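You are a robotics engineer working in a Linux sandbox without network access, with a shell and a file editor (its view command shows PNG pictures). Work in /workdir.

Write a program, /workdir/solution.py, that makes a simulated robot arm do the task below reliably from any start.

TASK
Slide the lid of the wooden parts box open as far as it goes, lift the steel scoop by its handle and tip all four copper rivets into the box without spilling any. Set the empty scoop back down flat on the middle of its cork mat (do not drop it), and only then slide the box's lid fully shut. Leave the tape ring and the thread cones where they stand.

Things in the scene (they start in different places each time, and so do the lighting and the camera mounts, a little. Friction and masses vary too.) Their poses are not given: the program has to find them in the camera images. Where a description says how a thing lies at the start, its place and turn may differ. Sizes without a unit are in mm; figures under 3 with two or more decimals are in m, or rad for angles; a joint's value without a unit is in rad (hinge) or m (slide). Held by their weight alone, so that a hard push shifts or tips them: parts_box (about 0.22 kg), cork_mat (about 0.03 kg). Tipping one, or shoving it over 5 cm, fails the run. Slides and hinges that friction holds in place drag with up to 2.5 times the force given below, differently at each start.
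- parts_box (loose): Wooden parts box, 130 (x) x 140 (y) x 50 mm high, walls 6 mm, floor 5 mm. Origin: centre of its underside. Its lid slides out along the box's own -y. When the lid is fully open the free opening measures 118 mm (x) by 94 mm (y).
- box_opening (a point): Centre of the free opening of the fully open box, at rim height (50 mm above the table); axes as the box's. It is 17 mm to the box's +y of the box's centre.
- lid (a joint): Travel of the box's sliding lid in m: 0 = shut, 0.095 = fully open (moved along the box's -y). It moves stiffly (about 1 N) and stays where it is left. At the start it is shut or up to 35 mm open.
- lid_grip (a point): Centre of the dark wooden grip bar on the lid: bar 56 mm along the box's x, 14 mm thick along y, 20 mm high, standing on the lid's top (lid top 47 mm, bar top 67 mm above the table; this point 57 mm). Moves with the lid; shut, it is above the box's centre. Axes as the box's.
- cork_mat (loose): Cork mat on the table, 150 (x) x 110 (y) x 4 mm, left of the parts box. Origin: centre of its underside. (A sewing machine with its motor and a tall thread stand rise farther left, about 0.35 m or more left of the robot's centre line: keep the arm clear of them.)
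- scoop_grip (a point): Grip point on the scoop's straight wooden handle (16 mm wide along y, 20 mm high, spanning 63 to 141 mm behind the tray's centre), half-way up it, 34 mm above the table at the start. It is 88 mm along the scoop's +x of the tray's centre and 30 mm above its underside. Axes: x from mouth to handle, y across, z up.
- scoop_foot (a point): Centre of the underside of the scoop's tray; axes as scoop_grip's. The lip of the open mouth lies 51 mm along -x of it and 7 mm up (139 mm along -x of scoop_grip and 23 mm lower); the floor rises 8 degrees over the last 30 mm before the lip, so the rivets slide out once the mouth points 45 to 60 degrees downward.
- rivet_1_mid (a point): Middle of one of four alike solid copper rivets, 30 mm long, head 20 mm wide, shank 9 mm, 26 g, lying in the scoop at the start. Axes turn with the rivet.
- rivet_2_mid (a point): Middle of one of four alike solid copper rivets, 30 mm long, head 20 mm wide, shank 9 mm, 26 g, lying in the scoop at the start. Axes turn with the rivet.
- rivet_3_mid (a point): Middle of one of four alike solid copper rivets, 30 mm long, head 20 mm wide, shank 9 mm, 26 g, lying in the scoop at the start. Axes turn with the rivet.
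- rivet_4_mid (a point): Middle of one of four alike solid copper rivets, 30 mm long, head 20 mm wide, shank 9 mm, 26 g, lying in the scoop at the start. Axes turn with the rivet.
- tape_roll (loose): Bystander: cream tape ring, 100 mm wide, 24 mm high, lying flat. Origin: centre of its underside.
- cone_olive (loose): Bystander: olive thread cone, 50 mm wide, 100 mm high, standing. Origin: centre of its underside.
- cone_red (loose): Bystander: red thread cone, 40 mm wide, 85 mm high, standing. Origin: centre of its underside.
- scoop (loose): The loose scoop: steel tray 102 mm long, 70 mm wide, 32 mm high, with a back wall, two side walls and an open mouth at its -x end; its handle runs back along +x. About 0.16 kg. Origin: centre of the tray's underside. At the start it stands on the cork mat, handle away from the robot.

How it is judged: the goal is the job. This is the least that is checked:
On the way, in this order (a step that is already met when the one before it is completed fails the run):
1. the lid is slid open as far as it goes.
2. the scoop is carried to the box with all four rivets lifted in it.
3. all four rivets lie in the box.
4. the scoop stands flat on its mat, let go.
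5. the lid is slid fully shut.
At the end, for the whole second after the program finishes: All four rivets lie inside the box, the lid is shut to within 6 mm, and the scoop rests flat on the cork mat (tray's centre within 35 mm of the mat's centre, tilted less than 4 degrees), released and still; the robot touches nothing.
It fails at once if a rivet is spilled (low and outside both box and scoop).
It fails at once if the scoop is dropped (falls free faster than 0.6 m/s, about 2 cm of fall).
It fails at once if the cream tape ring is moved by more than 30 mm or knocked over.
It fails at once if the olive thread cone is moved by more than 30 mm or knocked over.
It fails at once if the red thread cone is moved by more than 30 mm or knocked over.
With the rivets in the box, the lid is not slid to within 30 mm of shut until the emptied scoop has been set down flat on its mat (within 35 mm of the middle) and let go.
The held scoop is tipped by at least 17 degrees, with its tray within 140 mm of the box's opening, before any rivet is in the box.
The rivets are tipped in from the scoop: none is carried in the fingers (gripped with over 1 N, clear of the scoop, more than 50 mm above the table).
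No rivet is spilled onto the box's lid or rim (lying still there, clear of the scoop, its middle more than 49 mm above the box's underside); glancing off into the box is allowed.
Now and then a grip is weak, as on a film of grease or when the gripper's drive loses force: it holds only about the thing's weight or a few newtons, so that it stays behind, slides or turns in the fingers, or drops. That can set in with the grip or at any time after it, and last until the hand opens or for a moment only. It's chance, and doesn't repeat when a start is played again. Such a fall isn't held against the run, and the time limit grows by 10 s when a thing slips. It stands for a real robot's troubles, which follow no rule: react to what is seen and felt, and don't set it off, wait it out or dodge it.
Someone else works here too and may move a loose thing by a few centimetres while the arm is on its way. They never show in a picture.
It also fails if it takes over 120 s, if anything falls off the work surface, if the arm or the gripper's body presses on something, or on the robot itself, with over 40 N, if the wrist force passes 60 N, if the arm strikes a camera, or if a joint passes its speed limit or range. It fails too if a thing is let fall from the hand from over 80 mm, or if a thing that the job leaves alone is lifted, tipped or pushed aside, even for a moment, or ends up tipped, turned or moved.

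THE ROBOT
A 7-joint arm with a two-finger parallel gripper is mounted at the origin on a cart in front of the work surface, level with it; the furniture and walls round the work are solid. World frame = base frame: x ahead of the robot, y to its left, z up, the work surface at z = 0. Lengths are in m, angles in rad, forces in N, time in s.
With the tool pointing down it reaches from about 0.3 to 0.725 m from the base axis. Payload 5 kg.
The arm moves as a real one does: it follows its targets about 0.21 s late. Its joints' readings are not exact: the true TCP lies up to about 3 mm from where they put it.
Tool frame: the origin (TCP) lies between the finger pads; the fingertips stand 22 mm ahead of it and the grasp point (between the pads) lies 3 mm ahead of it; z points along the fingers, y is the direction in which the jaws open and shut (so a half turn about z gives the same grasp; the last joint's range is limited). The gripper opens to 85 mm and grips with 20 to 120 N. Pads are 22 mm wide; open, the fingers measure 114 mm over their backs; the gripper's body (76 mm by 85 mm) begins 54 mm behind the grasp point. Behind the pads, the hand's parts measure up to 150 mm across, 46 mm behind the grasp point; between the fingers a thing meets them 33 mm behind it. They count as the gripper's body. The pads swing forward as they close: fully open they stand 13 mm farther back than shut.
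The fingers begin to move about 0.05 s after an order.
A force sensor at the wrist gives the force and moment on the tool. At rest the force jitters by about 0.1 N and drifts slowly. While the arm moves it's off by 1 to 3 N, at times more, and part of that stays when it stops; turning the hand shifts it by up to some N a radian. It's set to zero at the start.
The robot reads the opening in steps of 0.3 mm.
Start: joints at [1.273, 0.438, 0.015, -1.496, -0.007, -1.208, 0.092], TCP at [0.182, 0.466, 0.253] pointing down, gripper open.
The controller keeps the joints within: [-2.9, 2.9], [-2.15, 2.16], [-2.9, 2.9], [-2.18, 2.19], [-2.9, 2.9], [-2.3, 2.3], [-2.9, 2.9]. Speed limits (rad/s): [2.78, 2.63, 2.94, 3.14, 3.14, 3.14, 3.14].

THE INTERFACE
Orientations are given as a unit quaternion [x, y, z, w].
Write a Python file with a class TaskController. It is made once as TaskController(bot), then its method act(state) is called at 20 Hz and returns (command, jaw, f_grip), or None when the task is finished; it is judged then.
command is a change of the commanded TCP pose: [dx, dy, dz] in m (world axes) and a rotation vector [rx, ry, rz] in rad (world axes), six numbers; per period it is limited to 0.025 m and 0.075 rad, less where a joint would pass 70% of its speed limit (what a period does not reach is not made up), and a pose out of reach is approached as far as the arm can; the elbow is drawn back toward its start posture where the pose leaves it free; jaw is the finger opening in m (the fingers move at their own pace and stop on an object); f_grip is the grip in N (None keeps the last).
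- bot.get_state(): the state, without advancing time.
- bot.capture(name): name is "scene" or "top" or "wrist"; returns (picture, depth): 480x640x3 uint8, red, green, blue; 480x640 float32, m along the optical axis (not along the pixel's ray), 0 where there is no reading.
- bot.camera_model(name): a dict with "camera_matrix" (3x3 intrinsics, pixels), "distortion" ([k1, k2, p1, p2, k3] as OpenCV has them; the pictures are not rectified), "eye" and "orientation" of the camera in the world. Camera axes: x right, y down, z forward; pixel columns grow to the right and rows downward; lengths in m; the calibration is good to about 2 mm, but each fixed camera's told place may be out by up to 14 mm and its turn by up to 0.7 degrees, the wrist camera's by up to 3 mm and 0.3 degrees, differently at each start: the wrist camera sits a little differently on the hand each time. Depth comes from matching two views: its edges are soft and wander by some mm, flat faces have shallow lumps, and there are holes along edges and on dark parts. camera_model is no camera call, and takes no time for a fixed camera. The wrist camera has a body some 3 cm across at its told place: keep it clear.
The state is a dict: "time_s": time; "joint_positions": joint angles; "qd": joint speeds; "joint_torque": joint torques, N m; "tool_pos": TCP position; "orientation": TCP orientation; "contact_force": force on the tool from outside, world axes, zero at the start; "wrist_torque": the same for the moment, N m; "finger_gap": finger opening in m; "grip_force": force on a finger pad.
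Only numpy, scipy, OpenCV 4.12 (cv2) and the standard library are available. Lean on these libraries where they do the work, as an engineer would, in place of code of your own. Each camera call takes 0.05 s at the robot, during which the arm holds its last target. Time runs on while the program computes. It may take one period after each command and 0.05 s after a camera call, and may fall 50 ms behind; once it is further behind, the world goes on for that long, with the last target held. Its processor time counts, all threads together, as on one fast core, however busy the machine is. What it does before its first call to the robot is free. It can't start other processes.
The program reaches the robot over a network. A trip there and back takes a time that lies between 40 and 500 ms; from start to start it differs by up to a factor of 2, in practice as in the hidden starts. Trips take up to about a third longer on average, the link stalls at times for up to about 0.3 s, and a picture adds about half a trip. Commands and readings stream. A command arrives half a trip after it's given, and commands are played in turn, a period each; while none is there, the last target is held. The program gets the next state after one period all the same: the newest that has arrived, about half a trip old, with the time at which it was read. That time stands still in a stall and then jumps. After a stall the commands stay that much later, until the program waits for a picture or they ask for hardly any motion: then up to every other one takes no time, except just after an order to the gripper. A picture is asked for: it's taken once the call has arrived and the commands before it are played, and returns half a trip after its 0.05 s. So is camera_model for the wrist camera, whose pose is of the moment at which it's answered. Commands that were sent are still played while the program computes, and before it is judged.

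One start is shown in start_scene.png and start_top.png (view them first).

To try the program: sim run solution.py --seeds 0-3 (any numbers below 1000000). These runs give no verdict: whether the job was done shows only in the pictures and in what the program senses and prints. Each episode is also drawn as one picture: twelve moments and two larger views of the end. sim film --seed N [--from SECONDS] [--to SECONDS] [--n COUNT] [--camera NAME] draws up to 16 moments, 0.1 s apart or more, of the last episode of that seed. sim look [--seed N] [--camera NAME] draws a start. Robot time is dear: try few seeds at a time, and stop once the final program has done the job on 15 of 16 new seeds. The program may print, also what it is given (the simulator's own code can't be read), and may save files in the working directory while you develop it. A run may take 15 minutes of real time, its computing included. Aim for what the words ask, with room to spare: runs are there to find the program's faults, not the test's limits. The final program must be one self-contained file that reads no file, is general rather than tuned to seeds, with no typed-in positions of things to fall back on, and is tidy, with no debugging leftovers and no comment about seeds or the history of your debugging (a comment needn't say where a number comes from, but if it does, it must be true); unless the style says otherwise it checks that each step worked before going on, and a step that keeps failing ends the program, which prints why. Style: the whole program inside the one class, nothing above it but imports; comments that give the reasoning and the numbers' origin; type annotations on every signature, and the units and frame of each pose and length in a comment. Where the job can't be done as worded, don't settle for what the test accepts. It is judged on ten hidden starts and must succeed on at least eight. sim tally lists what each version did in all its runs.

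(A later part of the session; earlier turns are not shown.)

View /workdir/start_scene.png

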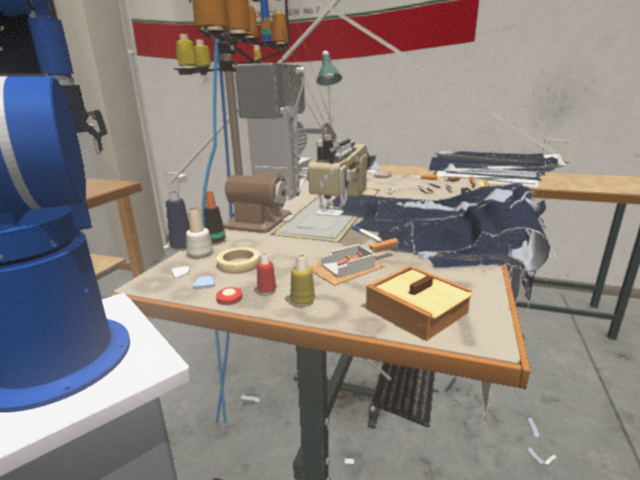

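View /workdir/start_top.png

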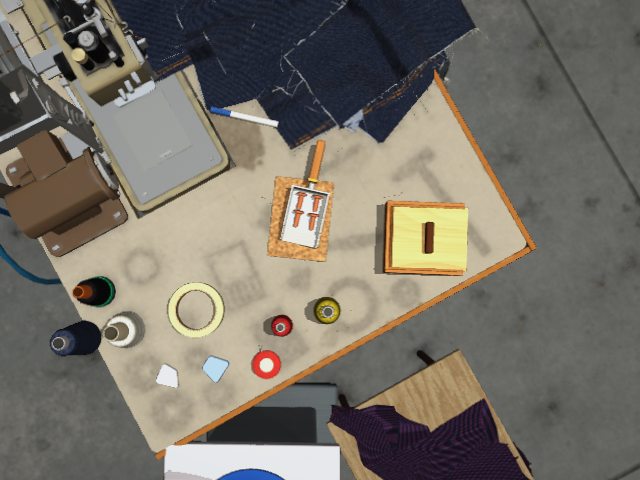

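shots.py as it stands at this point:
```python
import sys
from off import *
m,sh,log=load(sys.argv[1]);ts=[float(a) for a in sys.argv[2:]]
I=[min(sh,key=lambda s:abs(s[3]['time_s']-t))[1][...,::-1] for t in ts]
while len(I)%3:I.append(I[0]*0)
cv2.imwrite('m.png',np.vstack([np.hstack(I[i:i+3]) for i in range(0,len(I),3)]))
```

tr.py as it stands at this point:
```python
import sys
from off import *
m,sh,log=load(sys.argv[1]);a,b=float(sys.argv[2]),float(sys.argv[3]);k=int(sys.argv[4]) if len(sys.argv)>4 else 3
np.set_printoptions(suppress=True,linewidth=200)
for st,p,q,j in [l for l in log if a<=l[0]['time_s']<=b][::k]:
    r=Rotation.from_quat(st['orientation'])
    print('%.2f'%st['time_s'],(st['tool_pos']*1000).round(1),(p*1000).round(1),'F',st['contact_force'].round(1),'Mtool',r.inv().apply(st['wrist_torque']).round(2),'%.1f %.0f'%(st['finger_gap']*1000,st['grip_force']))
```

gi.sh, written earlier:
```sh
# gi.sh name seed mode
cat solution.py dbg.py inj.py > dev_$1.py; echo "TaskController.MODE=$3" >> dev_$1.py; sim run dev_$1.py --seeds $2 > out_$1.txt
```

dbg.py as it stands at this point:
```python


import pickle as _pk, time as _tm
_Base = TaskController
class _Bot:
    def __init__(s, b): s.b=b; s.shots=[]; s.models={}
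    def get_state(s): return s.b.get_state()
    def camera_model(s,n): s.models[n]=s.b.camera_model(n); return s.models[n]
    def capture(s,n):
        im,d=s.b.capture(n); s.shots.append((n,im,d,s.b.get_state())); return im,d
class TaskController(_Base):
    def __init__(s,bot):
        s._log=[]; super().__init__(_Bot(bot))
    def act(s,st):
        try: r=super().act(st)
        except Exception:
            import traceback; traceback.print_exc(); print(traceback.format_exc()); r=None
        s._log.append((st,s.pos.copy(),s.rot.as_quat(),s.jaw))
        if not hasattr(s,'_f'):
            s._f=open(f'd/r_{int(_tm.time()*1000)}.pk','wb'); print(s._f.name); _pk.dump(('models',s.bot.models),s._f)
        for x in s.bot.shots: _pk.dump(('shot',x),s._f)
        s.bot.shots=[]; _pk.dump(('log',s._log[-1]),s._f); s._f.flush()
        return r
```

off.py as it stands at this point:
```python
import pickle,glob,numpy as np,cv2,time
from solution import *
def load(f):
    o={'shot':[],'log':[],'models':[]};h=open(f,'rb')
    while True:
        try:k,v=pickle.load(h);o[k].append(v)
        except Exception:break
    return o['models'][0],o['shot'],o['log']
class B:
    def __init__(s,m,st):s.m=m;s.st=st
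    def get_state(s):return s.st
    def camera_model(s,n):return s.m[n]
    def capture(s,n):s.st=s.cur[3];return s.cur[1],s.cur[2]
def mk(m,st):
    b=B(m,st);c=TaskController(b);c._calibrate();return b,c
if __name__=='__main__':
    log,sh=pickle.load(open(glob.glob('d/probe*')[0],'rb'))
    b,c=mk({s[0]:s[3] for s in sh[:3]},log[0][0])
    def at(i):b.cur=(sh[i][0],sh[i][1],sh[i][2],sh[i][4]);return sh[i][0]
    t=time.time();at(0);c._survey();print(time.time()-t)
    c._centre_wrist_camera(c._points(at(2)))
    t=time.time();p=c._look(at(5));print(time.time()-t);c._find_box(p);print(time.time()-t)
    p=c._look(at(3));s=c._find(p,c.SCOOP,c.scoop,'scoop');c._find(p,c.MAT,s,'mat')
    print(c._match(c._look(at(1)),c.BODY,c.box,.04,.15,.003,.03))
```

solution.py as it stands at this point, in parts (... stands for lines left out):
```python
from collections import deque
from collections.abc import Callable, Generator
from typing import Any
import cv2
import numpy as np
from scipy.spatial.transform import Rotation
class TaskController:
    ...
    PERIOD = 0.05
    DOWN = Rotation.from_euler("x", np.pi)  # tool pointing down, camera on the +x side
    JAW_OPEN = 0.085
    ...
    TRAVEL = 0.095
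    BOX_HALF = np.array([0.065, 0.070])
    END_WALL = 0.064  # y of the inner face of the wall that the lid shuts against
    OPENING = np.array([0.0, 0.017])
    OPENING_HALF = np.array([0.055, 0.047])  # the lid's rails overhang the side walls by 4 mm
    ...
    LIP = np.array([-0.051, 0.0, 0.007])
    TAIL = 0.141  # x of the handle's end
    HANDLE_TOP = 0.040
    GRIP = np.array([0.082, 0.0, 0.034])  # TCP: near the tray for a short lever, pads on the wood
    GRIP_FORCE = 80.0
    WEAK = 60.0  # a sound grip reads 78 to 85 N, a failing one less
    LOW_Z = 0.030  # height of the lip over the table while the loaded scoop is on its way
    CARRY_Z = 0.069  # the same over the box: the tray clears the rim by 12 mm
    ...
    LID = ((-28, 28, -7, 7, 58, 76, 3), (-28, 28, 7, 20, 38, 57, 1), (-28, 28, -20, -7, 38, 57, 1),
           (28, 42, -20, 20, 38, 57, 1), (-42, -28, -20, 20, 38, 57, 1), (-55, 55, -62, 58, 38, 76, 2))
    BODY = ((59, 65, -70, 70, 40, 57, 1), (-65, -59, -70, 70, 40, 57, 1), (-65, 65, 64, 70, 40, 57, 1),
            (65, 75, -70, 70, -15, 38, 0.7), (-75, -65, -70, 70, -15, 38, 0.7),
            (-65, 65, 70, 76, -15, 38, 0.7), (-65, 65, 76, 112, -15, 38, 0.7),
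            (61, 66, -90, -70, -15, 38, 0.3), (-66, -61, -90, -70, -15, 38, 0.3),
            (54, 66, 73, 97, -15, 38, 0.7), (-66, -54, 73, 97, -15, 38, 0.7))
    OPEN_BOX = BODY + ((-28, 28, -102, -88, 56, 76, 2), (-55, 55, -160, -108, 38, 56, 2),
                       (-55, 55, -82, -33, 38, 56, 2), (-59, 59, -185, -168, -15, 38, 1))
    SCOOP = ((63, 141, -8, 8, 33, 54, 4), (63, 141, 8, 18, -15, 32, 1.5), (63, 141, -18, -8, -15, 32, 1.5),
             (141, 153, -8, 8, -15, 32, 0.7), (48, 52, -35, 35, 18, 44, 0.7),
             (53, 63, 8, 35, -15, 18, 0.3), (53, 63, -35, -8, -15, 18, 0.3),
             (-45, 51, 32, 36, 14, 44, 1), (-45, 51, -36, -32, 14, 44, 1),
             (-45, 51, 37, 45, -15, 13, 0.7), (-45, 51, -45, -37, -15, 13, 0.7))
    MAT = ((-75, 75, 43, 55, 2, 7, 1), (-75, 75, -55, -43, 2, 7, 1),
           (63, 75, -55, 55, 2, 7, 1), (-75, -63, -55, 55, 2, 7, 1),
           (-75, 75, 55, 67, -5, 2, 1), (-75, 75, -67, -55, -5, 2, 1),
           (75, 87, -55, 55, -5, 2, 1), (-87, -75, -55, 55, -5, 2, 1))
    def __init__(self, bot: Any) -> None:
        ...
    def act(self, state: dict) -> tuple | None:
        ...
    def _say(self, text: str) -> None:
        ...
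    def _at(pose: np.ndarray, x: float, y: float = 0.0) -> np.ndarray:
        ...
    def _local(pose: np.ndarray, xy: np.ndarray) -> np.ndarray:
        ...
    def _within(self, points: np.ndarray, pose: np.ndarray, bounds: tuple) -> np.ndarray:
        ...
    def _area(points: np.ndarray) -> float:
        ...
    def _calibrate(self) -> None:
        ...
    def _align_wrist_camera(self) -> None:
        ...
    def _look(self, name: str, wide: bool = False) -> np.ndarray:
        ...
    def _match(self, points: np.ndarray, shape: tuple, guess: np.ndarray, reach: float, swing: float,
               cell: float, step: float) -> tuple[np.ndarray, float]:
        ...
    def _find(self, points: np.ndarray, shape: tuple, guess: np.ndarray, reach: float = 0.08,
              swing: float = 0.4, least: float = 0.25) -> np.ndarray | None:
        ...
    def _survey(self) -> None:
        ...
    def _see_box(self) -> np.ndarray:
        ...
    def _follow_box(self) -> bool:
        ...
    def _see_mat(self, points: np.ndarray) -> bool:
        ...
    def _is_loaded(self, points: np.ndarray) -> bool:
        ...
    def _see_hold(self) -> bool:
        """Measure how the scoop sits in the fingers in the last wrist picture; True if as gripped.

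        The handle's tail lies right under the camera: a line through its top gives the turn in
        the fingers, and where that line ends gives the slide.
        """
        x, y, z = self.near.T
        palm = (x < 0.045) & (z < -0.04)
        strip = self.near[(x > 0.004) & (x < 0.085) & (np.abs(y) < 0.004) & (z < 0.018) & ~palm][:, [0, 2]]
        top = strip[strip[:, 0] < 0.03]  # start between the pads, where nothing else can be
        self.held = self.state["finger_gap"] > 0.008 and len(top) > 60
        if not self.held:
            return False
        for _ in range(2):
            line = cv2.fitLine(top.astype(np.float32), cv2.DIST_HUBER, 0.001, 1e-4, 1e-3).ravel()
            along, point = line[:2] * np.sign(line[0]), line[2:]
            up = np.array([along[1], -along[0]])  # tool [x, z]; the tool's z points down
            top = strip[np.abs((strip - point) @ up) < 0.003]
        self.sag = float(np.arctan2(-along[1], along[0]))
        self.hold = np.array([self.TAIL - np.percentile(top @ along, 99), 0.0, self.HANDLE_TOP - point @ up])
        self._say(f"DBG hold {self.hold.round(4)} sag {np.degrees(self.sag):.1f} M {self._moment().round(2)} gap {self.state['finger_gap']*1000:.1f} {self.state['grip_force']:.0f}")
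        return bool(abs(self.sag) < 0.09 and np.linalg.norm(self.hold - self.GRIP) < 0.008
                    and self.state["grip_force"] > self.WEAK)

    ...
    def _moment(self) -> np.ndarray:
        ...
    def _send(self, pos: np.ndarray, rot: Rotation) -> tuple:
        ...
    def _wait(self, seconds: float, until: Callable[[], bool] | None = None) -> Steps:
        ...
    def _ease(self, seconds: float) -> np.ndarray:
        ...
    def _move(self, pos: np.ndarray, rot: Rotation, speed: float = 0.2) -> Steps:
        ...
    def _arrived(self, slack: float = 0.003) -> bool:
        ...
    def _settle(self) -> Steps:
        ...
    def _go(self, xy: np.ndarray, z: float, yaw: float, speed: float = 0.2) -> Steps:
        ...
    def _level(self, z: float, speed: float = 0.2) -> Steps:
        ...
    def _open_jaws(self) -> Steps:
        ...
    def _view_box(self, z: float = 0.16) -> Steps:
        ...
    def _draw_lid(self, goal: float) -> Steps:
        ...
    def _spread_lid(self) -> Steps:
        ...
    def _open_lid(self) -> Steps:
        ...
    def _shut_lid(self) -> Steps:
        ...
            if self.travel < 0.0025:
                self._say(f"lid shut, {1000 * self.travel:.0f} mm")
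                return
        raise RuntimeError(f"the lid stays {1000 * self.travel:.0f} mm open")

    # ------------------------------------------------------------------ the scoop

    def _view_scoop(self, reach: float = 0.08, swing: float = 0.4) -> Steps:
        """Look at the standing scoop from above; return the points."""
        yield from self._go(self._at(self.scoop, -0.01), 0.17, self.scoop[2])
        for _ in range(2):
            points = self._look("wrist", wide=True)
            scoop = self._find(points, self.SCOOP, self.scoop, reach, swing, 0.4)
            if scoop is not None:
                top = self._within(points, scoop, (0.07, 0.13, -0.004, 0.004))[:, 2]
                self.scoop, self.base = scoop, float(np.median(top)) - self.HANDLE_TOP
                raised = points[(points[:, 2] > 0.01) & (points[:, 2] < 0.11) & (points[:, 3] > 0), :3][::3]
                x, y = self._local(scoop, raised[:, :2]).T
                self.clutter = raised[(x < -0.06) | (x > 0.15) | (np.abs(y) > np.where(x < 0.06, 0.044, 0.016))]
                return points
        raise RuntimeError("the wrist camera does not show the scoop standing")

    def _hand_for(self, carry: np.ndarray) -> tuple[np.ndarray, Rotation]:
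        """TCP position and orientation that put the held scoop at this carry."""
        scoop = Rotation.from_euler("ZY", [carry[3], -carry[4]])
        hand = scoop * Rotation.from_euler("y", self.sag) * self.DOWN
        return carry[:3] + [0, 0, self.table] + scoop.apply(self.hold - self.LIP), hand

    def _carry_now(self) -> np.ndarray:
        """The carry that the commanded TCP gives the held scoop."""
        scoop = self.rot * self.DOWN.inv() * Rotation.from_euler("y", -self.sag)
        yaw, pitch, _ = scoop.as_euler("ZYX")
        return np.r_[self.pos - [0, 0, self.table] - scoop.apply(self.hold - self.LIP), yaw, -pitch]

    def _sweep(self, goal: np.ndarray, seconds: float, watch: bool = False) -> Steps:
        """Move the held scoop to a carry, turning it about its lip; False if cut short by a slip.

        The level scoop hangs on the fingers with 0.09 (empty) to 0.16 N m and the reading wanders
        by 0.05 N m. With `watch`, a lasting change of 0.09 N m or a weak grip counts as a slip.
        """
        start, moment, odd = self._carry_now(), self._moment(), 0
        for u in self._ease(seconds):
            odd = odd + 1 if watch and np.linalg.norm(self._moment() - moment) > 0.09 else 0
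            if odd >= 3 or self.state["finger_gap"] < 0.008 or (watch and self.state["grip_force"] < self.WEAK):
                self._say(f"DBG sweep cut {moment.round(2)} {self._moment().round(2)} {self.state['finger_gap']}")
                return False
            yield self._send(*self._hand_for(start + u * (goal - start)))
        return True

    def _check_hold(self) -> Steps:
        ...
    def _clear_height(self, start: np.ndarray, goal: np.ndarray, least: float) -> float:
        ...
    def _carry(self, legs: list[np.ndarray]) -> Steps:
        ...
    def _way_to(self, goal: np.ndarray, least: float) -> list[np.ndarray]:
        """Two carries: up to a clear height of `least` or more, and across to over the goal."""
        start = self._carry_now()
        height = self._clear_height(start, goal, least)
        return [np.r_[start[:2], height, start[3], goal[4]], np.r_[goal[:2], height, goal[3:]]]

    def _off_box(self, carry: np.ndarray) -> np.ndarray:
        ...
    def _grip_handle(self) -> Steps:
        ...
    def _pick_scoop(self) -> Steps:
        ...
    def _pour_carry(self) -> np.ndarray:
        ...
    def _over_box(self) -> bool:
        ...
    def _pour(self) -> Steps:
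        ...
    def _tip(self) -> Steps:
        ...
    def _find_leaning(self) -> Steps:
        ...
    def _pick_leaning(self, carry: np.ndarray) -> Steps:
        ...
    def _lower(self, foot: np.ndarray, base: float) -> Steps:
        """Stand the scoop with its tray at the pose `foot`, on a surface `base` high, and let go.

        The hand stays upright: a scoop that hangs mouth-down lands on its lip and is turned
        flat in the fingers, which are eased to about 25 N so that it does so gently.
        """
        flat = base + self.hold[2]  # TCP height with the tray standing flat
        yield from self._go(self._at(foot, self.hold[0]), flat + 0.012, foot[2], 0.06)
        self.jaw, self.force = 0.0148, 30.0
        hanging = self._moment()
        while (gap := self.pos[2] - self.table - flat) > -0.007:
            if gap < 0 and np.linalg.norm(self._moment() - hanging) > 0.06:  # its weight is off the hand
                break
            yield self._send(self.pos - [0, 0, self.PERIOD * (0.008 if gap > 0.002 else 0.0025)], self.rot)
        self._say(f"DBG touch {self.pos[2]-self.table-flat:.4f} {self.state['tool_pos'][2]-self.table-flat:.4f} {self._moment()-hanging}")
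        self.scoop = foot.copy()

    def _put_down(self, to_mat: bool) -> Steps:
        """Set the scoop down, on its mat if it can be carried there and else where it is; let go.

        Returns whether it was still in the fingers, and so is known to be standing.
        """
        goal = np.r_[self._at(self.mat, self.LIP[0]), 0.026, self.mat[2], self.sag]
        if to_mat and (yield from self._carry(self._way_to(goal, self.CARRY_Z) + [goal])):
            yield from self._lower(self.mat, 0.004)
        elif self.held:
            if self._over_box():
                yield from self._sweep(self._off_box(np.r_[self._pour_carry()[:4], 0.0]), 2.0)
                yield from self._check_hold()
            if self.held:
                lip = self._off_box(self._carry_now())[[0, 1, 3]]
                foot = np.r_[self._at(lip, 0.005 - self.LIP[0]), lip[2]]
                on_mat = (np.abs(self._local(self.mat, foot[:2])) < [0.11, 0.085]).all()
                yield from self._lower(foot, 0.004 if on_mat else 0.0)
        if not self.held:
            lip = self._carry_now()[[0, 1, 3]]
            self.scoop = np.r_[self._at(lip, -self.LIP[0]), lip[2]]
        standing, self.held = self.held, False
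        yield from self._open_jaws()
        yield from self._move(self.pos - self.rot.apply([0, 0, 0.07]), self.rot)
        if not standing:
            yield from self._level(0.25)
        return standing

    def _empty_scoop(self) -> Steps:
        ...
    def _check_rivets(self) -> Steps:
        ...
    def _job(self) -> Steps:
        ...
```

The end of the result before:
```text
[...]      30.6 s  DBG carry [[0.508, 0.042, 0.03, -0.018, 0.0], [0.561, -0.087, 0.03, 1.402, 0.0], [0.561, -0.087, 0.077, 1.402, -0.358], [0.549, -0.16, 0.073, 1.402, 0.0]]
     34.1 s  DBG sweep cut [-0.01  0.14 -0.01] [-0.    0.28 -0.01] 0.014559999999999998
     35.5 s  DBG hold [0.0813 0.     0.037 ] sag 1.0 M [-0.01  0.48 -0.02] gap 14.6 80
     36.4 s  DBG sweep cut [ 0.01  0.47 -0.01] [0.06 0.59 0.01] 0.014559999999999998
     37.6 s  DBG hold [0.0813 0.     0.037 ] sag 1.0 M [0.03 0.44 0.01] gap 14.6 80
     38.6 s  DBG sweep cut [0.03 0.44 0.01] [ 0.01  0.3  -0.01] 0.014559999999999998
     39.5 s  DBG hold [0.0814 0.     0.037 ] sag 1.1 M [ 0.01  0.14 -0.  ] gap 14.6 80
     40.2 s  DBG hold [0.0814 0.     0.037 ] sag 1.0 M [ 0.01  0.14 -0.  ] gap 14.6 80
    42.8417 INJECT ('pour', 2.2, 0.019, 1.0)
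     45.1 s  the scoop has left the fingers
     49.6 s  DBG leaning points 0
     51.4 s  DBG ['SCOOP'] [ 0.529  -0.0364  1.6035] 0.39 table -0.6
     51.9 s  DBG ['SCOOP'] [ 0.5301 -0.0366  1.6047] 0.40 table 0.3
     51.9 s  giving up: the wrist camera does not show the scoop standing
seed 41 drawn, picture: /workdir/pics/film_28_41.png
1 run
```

```bash
cd /workdir; sim film --seed 41 --from 42.6 --to 49 --n 12 --camera scene; python3 shots.py d/r_1799226943742.pk 45.1 49.6 51.4;  python3 tr.py d/r_1799226943535.pk 45.8 52 3
```

View /workdir/m.png

```text
picture: /workdir/pics/part_2_41.png
45.80 [632.3  75.5  58.8] [607.5  48.2  58.8] F [ 0.3 -0.7 -2.6] Mtool [ 0.01  0.19 -0.02] 14.6 79
45.94 [624.4  68.2  58.9] [603.   42.9  58.8] F [-0.5  0.2 -2.2] Mtool [ 0.01  0.18 -0.01] 14.6 79
46.10 [615.3  59.   59.2] [602.1  41.9  58.8] F [ 0.3 -0.2 -2.9] Mtool [ 0.01  0.16 -0.  ] 14.6 79
46.25 [608.   50.8  59.6] [602.3  42.8  58.6] F [-0.2  0.4 -2.5] Mtool [0.04 0.16 0.01] 14.6 79
46.38 [603.7  45.7  59.8] [602.6  44.1  58.2] F [-0.7  0.1 -3. ] Mtool [0.03 0.12 0.03] 14.6 79
46.54 [603.1  44.2  60. ] [602.7  44.7  57.6] F [ 0.   0.3 -2.9] Mtool [-0.02  0.18 -0.  ] 14.6 79
46.70 [604.   43.1  62.6] [602.6  44.2  57.1] F [-0.4 -0.4 -2.5] Mtool [0.06 0.17 0.02] 14.6 79
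46.85 [604.7  44.1  62.4] [602.4  43.4  56.8] F [-0.9  0.3 -3. ] Mtool [0.01 0.32 0.  ] 14.6 79
46.99 [604.   46.7  60.4] [602.4  43.4  56.8] F [-0.7  0.6 -2.4] Mtool [ 0.02  0.43 -0.  ] 14.6 79
47.13 [604.   47.7  59.2] [602.4  43.4  56.8] F [ 0.   0.9 -2.7] Mtool [0.02 0.51 0.02] 14.6 79
47.30 [603.2  47.3  57.4] [602.4  43.4  56.8] F [ 0.2  1.3 -3.7] Mtool [0.02 0.58 0.04] 14.6 79
47.45 [602.5  44.7  57.1] [602.4  43.4  56.8] F [-0.6  0.2 -3.2] Mtool [-0.    0.56 -0.  ] 14.6 79
47.59 [603.1  42.9  58.3] [602.4  43.4  56.8] F [-0.1  0.7 -3.3] Mtool [-0.01  0.56  0.03] 14.6 79
48.17 [602.8  43.3  57.5] [602.6  44.3  55. ] F [-0.1  1.  -3.2] Mtool [0.01 0.57 0.04] 14.6 79
48.32 [602.7  43.5  57.4] [602.9  46.1  51.5] F [-0.2  0.8 -3.2] Mtool [0.01 0.59 0.04] 14.6 79
48.46 [601.5  45.1  56.2] [603.1  47.   49.8] F [-0.4  0.8 -2.5] Mtool [0.08 0.48 0.03] 14.6 79
48.62 [600.   44.3  49.9] [603.1  47.   49.8] F [-0.   0.3 -3.6] Mtool [0.01 0.46 0.03] 14.6 79
48.77 [599.2  44.8  47.8] [603.1  47.   49.8] F [ 0.3 -0.1 -3. ] Mtool [-0.    0.37  0.01] 14.6 79
48.92 [601.   41.5  49.7] [603.1  47.   49.8] F [-0.7 -0.8 -2.6] Mtool [-0.    0.15  0.  ] 14.6 79
49.03 [602.4  42.2  49.3] [603.1  47.   49.8] F [-0.2 -0.2 -2.9] Mtool [-0.02  0.14  0.  ] 14.6 79
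49.19 [602.1  46.4  48.3] [603.1  47.   49.8] F [-0.2  0.6 -2.8] Mtool [0.03 0.2  0.01] 14.6 79
49.37 [602.8  48.   49.4] [603.1  47.   49. ] F [ 0.3  0.6 -3. ] Mtool [0.01 0.16 0.01] 14.6 79
49.52 [602.8  48.9  49.7] [603.1  47.   47.8] F [-0.2  0.5 -3.1] Mtool [0.   0.16 0.02] 14.6 79
49.67 [602.6  49.6  49.6] [603.1  47.   46.6] F [ 0.1  0.8 -3.2] Mtool [-0.    0.19  0.02] 14.6 79
49.80 [602.6  48.   49.8] [603.1  47.   45.4] F [-0.5  0.4 -3.3] Mtool [0.01 0.13 0.02] 15.1 52
49.96 [602.8  46.9  50.1] [603.1  47.   44.2] F [-0.2  0.4 -3.2] Mtool [0.02 0.13 0.02] 15.1 52
50.10 [603.2  47.6  50.2] [603.1  47.   43. ] F [-0.2  0.4 -2.7] Mtool [-0.    0.15  0.02] 15.1 52
50.27 [603.9  47.6  48. ] [603.1  47.   41.8] F [ 0.1  0.3 -1.4] Mtool [ 0.03  0.06 -0.  ] 15.1 52
50.42 [603.6  47.3  45.6] [603.1  47.   40.6] F [-0.   1.4  5.2] Mtool [ 0.12 -0.33  0.01] 15.1 53
50.55 [603.7  47.4  44.5] [603.1  47.   39.4] F [0.1 2.1 7.2] Mtool [ 0.15 -0.38  0.05] 15.1 53
50.70 [603.9  47.4  43.7] [603.1  47.   39. ] F [-0.5  3.  13.5] Mtool [ 0.41 -0.17  0.05] 15.1 54
50.87 [604.2  47.6  42.9] [603.1  47.   38.6] F [-2.1  4.6 23.2] Mtool [ 0.96 -0.04  0.09] 15.1 56
51.01 [604.5  47.9  42.2] [603.1  47.   38.2] F [-1.9  6.3 22.6] Mtool [0.87 0.43 0.12] 15.1 56
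51.16 [604.6  48.2  41.7] [603.1  47.   37.9] F [-2.3  6.5 26.4] Mtool [0.98 0.35 0.17] 15.1 57
51.29 [604.7  48.2  41.5] [603.1  47.   37.7] F [-3.3  7.3 30.8] Mtool [1.28 0.33 0.18] 15.1 57
51.46 [604.7  48.5  41.1] [603.1  47.   37.7] F [-3.2  8.2 32. ] Mtool [1.31 0.48 0.2 ] 15.1 58
51.61 [604.9  48.2  40.2] [603.1  47.   37.7] F [0.7 0.7 0.1] Mtool [-0.02  0.03  0.01] 23.4 0
51.73 [604.1  47.2  38.9] [603.1  47.   38.6] F [ 0.1  0.3 -0.3] Mtool [ 0.01 -0.01  0.01] 42.1 0
51.91 [603.7  47.   38.4] [603.1  47.   50.9] F [0.1 0.4 0.1] Mtool [ 0.01 -0.01  0.01] 67.6 0
```

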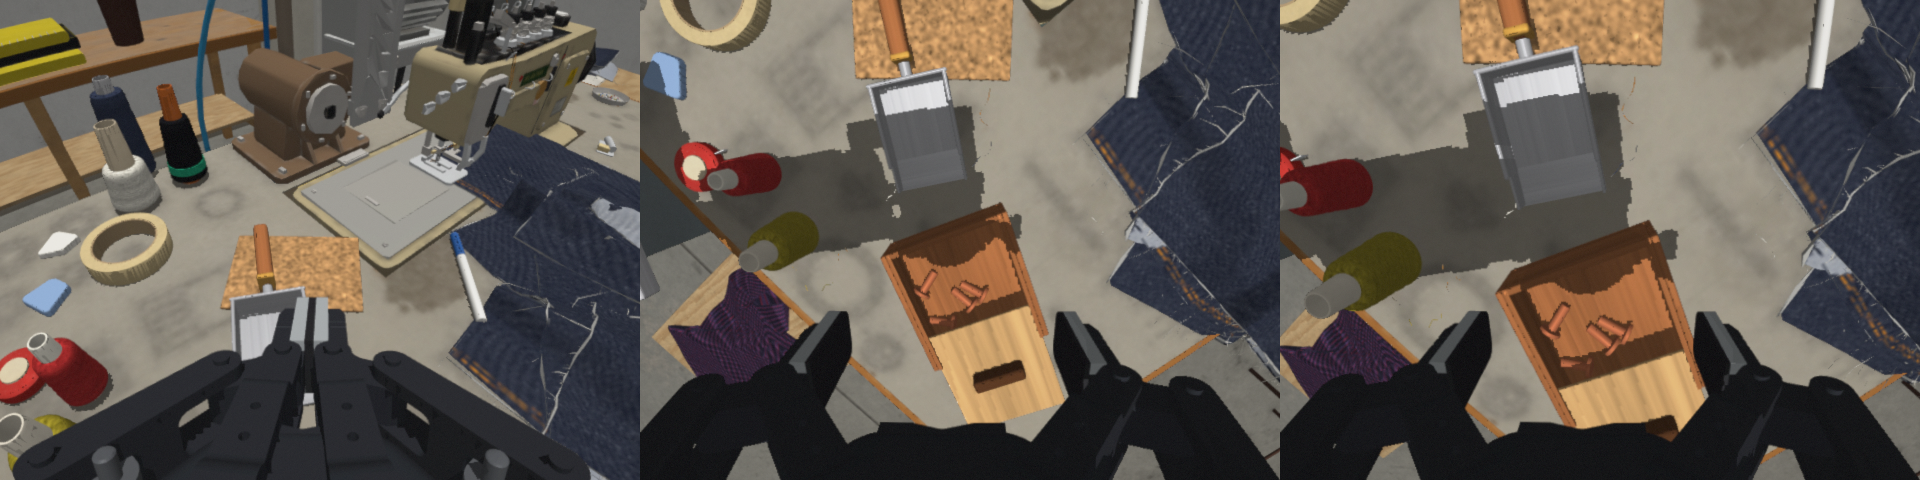

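```bash
cd /workdir; cat > e4.py <<'E'
exec(open('ed.py').read())
cut("    def _view_scoop(","    def _hand_for(",'''    def _view_scoop(self, reach: float = 0.08, swing: float = 0.4) -> Steps:
        """Look at the standing scoop from straight above; return the points."""
        for _ in range(3):
            yield from self._go(self._at(self.scoop, -0.01), 0.17, self.scoop[2])
            points = self._look("wrist", wide=True)
            scoop = self._find(points, self.SCOOP, self.scoop, reach, swing)
            if scoop is None:
                continue
            self.scoop = scoop
            top = self._within(points, scoop, (0.07, 0.13, -0.004, 0.004))[:, 2]
            if len(top) > 300:  # otherwise the handle is out of the picture: move over and look again
                self.base = float(np.median(top)) - self.HANDLE_TOP
                raised = points[(points[:, 2] > 0.01) & (points[:, 2] < 0.11) & (points[:, 3] > 0), :3][::3]
                x, y = self._local(scoop, raised[:, :2]).T
                self.clutter = raised[(x < -0.06) | (x > 0.15) | (np.abs(y) > np.where(x < 0.06, 0.044, 0.016))]
                return points
        raise RuntimeError("the wrist camera does not show the scoop standing")

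''')
cut("        The level scoop hangs","            if odd >= 3",'''        The level scoop hangs on the fingers with 0.09 (empty) to 0.16 N m. The reading wanders
        by 0.05 N m and changes by about 1 N m per rad of tilt. With `watch`, a weak grip or a
        lasting change of 0.09 N m beyond that counts as a slip.
        """
        start, moment, odd = self._carry_now(), self._moment(), 0
        limit = 0.09 + 1.3 * abs(goal[4] - start[4]) + 1.3 * abs(start[4] - self.sag)
        for u in self._ease(seconds):
            odd = odd + 1 if watch and np.linalg.norm(self._moment() - moment) > limit else 0
''')
rep("np.r_[start[:2], height, start[3], goal[4]]","np.r_[start[:2], height, start[3:]]")
rep("abs(self.sag) < 0.09 and","abs(self.sag) < 0.1 and")
rep("self.jaw, self.force = 0.0148, 30.0","self.jaw, self.force = 0.0153, 30.0")
rep("        hanging = self._moment()\n","        hanging, unloaded = self._moment(), self.state[\"contact_force\"][2]\n")
rep("""            if gap < 0 and np.linalg.norm(self._moment() - hanging) > 0.06:  # its weight is off the hand
                break
""","""            touching = np.linalg.norm(self._moment() - hanging) > 0.06  # its weight is off the hand
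            if (gap < 0 and touching) or self.state["contact_force"][2] - unloaded > 12:
                break
""")
rep("< [0.11, 0.085]).all()","< [0.135, 0.115]).all()  # or partly")
save()
E
python3 e4.py; python3 - <<'E'
s=open('/workdir/dbg.py').read()
s=s.replace("s.shots.append((n,im,d,s.b.get_state()))","s.shots.append((n,im,(np.clip(d,0,3)*20000).astype('u2'),s.b.get_state()))")
open('/workdir/dbg.py','w').write(s)
s=open('/workdir/off.py').read()
s=s.replace("return s.cur[1],s.cur[2]","return s.cur[1],s.cur[2].astype('f4')/20000")
open('/workdir/off.py','w').write(s)
E
rm d/r_*; sh gi.sh a 50 "('pour',3.9,0.019,1.0)" & sh gi.sh b 51 "('pour',3.0,0.019,1.0)" & sh gi.sh c 52 "('pour',99,0.019,1.0)" & wait; cat out_[abc].txt | grep -v "'LID'\|'MAT'\|DBG cam\|DBG side\|printed\|travel\|survey\|spread"
```

```text
seed 50: stopped at 50.23 s: the force at the wrist passed 60 N (50.23 s, 0.95 s of it while the program computed)
  peaks (forces smoothed over 0.04 s; joint_speed as a share of its limit): {'wrist_N': 61.49, 'joint_speed': 0.3}
    d/r_1799227182649.pk
      5.8 s  DBG ['BODY'] [ 0.5374 -0.2477  0.2843] 0.47 table 0.1
     12.9 s  DBG ['BODY'] [ 0.5379 -0.2488  0.2765] 0.52 table 0.6
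     20.5 s  DBG ['BODY'] [ 0.5368 -0.2465  0.2758] 0.52 table 0.2
     20.5 s  lid open, 95 mm
     23.1 s  DBG ['SCOOP'] [ 0.4894 -0.0224  0.028 ] 0.78 table 0.1
     25.2 s  DBG ['SCOOP'] [ 0.4899 -0.0228  0.022 ] 0.76 table 0.1
     28.8 s  DBG hold [0.0825 0.     0.0342] sag -0.2 M [0.13 0.27 0.18] gap 14.6 78
     29.2 s  DBG carry [[0.438, -0.024, 0.03, 0.022, -0.004], [0.562, -0.124, 0.03, 1.299, 0.0], [0.562, -0.124, 0.077, 1.299, -0.362], [0.538, -0.211, 0.073, 1.299, 0.0]]
     31.0 s  DBG sweep cut [0.12 0.27 0.15] [0.05 0.23 0.09] 0.014559999999999998
     32.1 s  DBG hold [0.0824 0.     0.0342] sag -0.2 M [0.03 0.21 0.02] gap 14.6 78
     36.1 s  DBG hold [0.0824 0.     0.0342] sag -0.2 M [-0.01  0.13 -0.04] gap 14.6 78
    40.5083 INJECT ('pour', 3.9, 0.019, 1.0)
     41.0 s  DBG hold [0.0875 0.     0.036 ] sag 0.5 M [-0.1  -0.57  0.01] gap 19.0 0
     41.0 s  the scoop has slipped
     41.9 s  DBG sweep cut [-0.1  -0.57  0.01] [-0.05 -0.53  0.01] 0.0031199999999999995
     41.9 s  DBG sweep cut [-0.05 -0.53  0.01] [-0.05 -0.53  0.01] 0.0031199999999999995
     43.0 s  the scoop has left the fingers
     47.0 s  DBG leaning points 1359
     47.0 s  DBG leaning yaw 1.51 tilt 0.21 width 0.0115 len 0.0703
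seed 50 drawn, picture: /workdir/pics/film_32_50.png
1 run
seed 51: stopped at 77.80 s: the force at the wrist passed 60 N (77.8 s, 1.57 s of it while the program computed)
  peaks (forces smoothed over 0.04 s; joint_speed as a share of its limit): {'wrist_N': 65.33, 'joint_speed': 0.32}
    d/r_1799227183680.pk
      6.3 s  DBG ['BODY'] [ 0.5666 -0.2293 -0.2506] 0.53 table -1.3
     14.2 s  DBG ['BODY'] [ 0.5681 -0.2318 -0.2482] 0.51 table -0.6
     21.9 s  DBG ['BODY'] [ 0.5678 -0.2307 -0.2489] 0.52 table -1.6
     21.9 s  lid open, 95 mm
     25.0 s  DBG ['SCOOP'] [ 0.4731  0.0158 -0.049 ] 0.81 table -2.0
     27.3 s  DBG ['SCOOP'] [ 0.4756  0.0158 -0.0439] 0.75 table -2.0
     31.2 s  DBG hold [0.0832 0.     0.0354] sag 5.8 M [-0.01  0.19 -0.01] gap 14.6 81
     31.2 s  the scoop has slipped
     34.1 s  DBG touch -0.0000 0.0026 [-0.11575579 -0.35348144  0.01078705]
     37.4 s  DBG ['SCOOP'] [ 0.4837  0.0156 -0.0379] 0.79 table -0.8
     37.4 s  DBG load 1208.0 base 3.8
     39.7 s  DBG ['SCOOP'] [ 0.4842  0.0156 -0.0379] 0.75 table -0.8
     43.6 s  DBG hold [0.0827 0.     0.0356] sag -0.1 M [ 0.01  0.2  -0.01] gap 14.8 78
     44.1 s  DBG carry [[0.432, 0.018, 0.03, -0.038, -0.003], [0.595, -0.14, 0.03, 1.273, 0.0], [0.595, -0.14, 0.076, 1.273, -0.356], [0.578, -0.195, 0.072, 1.273, 0.0]]
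     44.7 s  DBG sweep cut [ 0.   -0.03  0.03] [-0.01 -0.03  0.02] 0.014819999999999998
     45.9 s  DBG hold [0.0828 0.     0.0432] sag 6.6 M [-0.04 -0.04  0.01] gap 14.8 57
     45.9 s  the scoop has slipped
     49.0 s  DBG touch -0.0000 0.0018 [ 0.29859632 -0.1894756   0.15255755]
     52.2 s  DBG ['SCOOP'] [0.5025 0.011  0.0337] 0.82 table -1.5
     52.2 s  DBG load 1228.0 base 3.7
     54.6 s  DBG ['SCOOP'] [0.5035 0.011  0.0337] 0.76 table -1.5
     58.5 s  DBG hold [0.0827 0.     0.0349] sag -0.1 M [0.   0.19 0.  ] gap 14.8 78
     59.0 s  DBG carry [[0.452, 0.009, 0.03, 0.034, -0.002], [0.595, -0.14, 0.03, 1.273, 0.0], [0.595, -0.14, 0.077, 1.273, -0.358], [0.578, -0.195, 0.073, 1.273, 0.0]]
     64.7 s  DBG hold [0.0826 0.     0.0349] sag -0.2 M [ 0.01  0.14 -0.  ] gap 14.8 78
    68.1583 INJECT ('pour', 3.0, 0.019, 1.0)
     69.9 s  the scoop has left the fingers
     74.7 s  DBG leaning points 1541
     74.7 s  DBG leaning yaw 1.67 tilt 0.16 width 0.0126 len 0.0707
seed 51 drawn, picture: /workdir/pics/film_31_51.png
1 run
seed 52: ran (70.24 s, 1.25 s of it while the program computed)
  peaks (forces smoothed over 0.04 s; joint_speed as a share of its limit): {'wrist_N': 22.52, 'joint_speed': 0.27}
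    d/r_1799227183461.pk
      6.5 s  DBG ['BODY'] [ 0.5674 -0.2679  0.0145] 0.51 table 1.1
     14.1 s  DBG ['BODY'] [ 0.5695 -0.269   0.0171] 0.52 table 0.6
     21.8 s  DBG ['BODY'] [ 0.5711 -0.2665  0.0184] 0.53 table -0.1
     21.8 s  lid open, 95 mm
     24.7 s  DBG ['SCOOP'] [ 0.5722 -0.0278 -0.125 ] 0.78 table 0.1
     26.9 s  DBG ['SCOOP'] [ 0.5736 -0.0286 -0.121 ] 0.75 table 0.1
     30.6 s  DBG hold [0.0823 0.     0.0343] sag -0.4 M [ 0.01  0.14 -0.  ] gap 14.6 78
     31.1 s  DBG carry [[0.522, -0.022, 0.034, -0.121, -0.007], [0.607, -0.158, 0.034, 1.19, 0.0], [0.607, -0.158, 0.077, 1.19, -0.329], [0.578, -0.231, 0.073, 1.19, 0.0]]
     36.6 s  DBG hold [0.0824 0.     0.0342] sag -0.5 M [-0.02  0.15 -0.  ] gap 14.6 78
     41.6 s  DBG hold [0.0824 0.     0.0343] sag 0.4 M [-0.02 -0.84  0.01] gap 14.6 84
     45.0 s  DBG hold [0.0823 0.     0.0343] sag 0.4 M [-0.    0.08  0.01] gap 14.6 84
     45.0 s  DBG carry [[0.578, -0.231, 0.073, 1.19, 0.006], [0.528, -0.029, 0.073, -0.069, 0.006], [0.528, -0.029, 0.026, -0.069, 0.006]]
     51.4 s  DBG touch -0.0006 0.0019 [-0.02903513 -0.08847688 -0.0079012 ]
     54.9 s  DBG ['SCOOP'] [ 0.5788 -0.0328 -0.065 ] 0.79 table 1.2
     54.9 s  DBG load 0.0 base 3.9
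     54.9 s  scoop empty, 1 mm from the middle of its mat
     58.9 s  DBG ['BODY'] [ 0.571  -0.2669  0.0178] 0.52 table -0.0
     58.9 s  rivets in the box, 1132 mm^2 of them in view
     68.8 s  DBG ['BODY'] [ 0.5716 -0.2597  0.0251] 0.56 table 0.1
     68.8 s  lid shut, 1 mm
seed 52 drawn, picture: /workdir/pics/film_30_52.png
1 run
```

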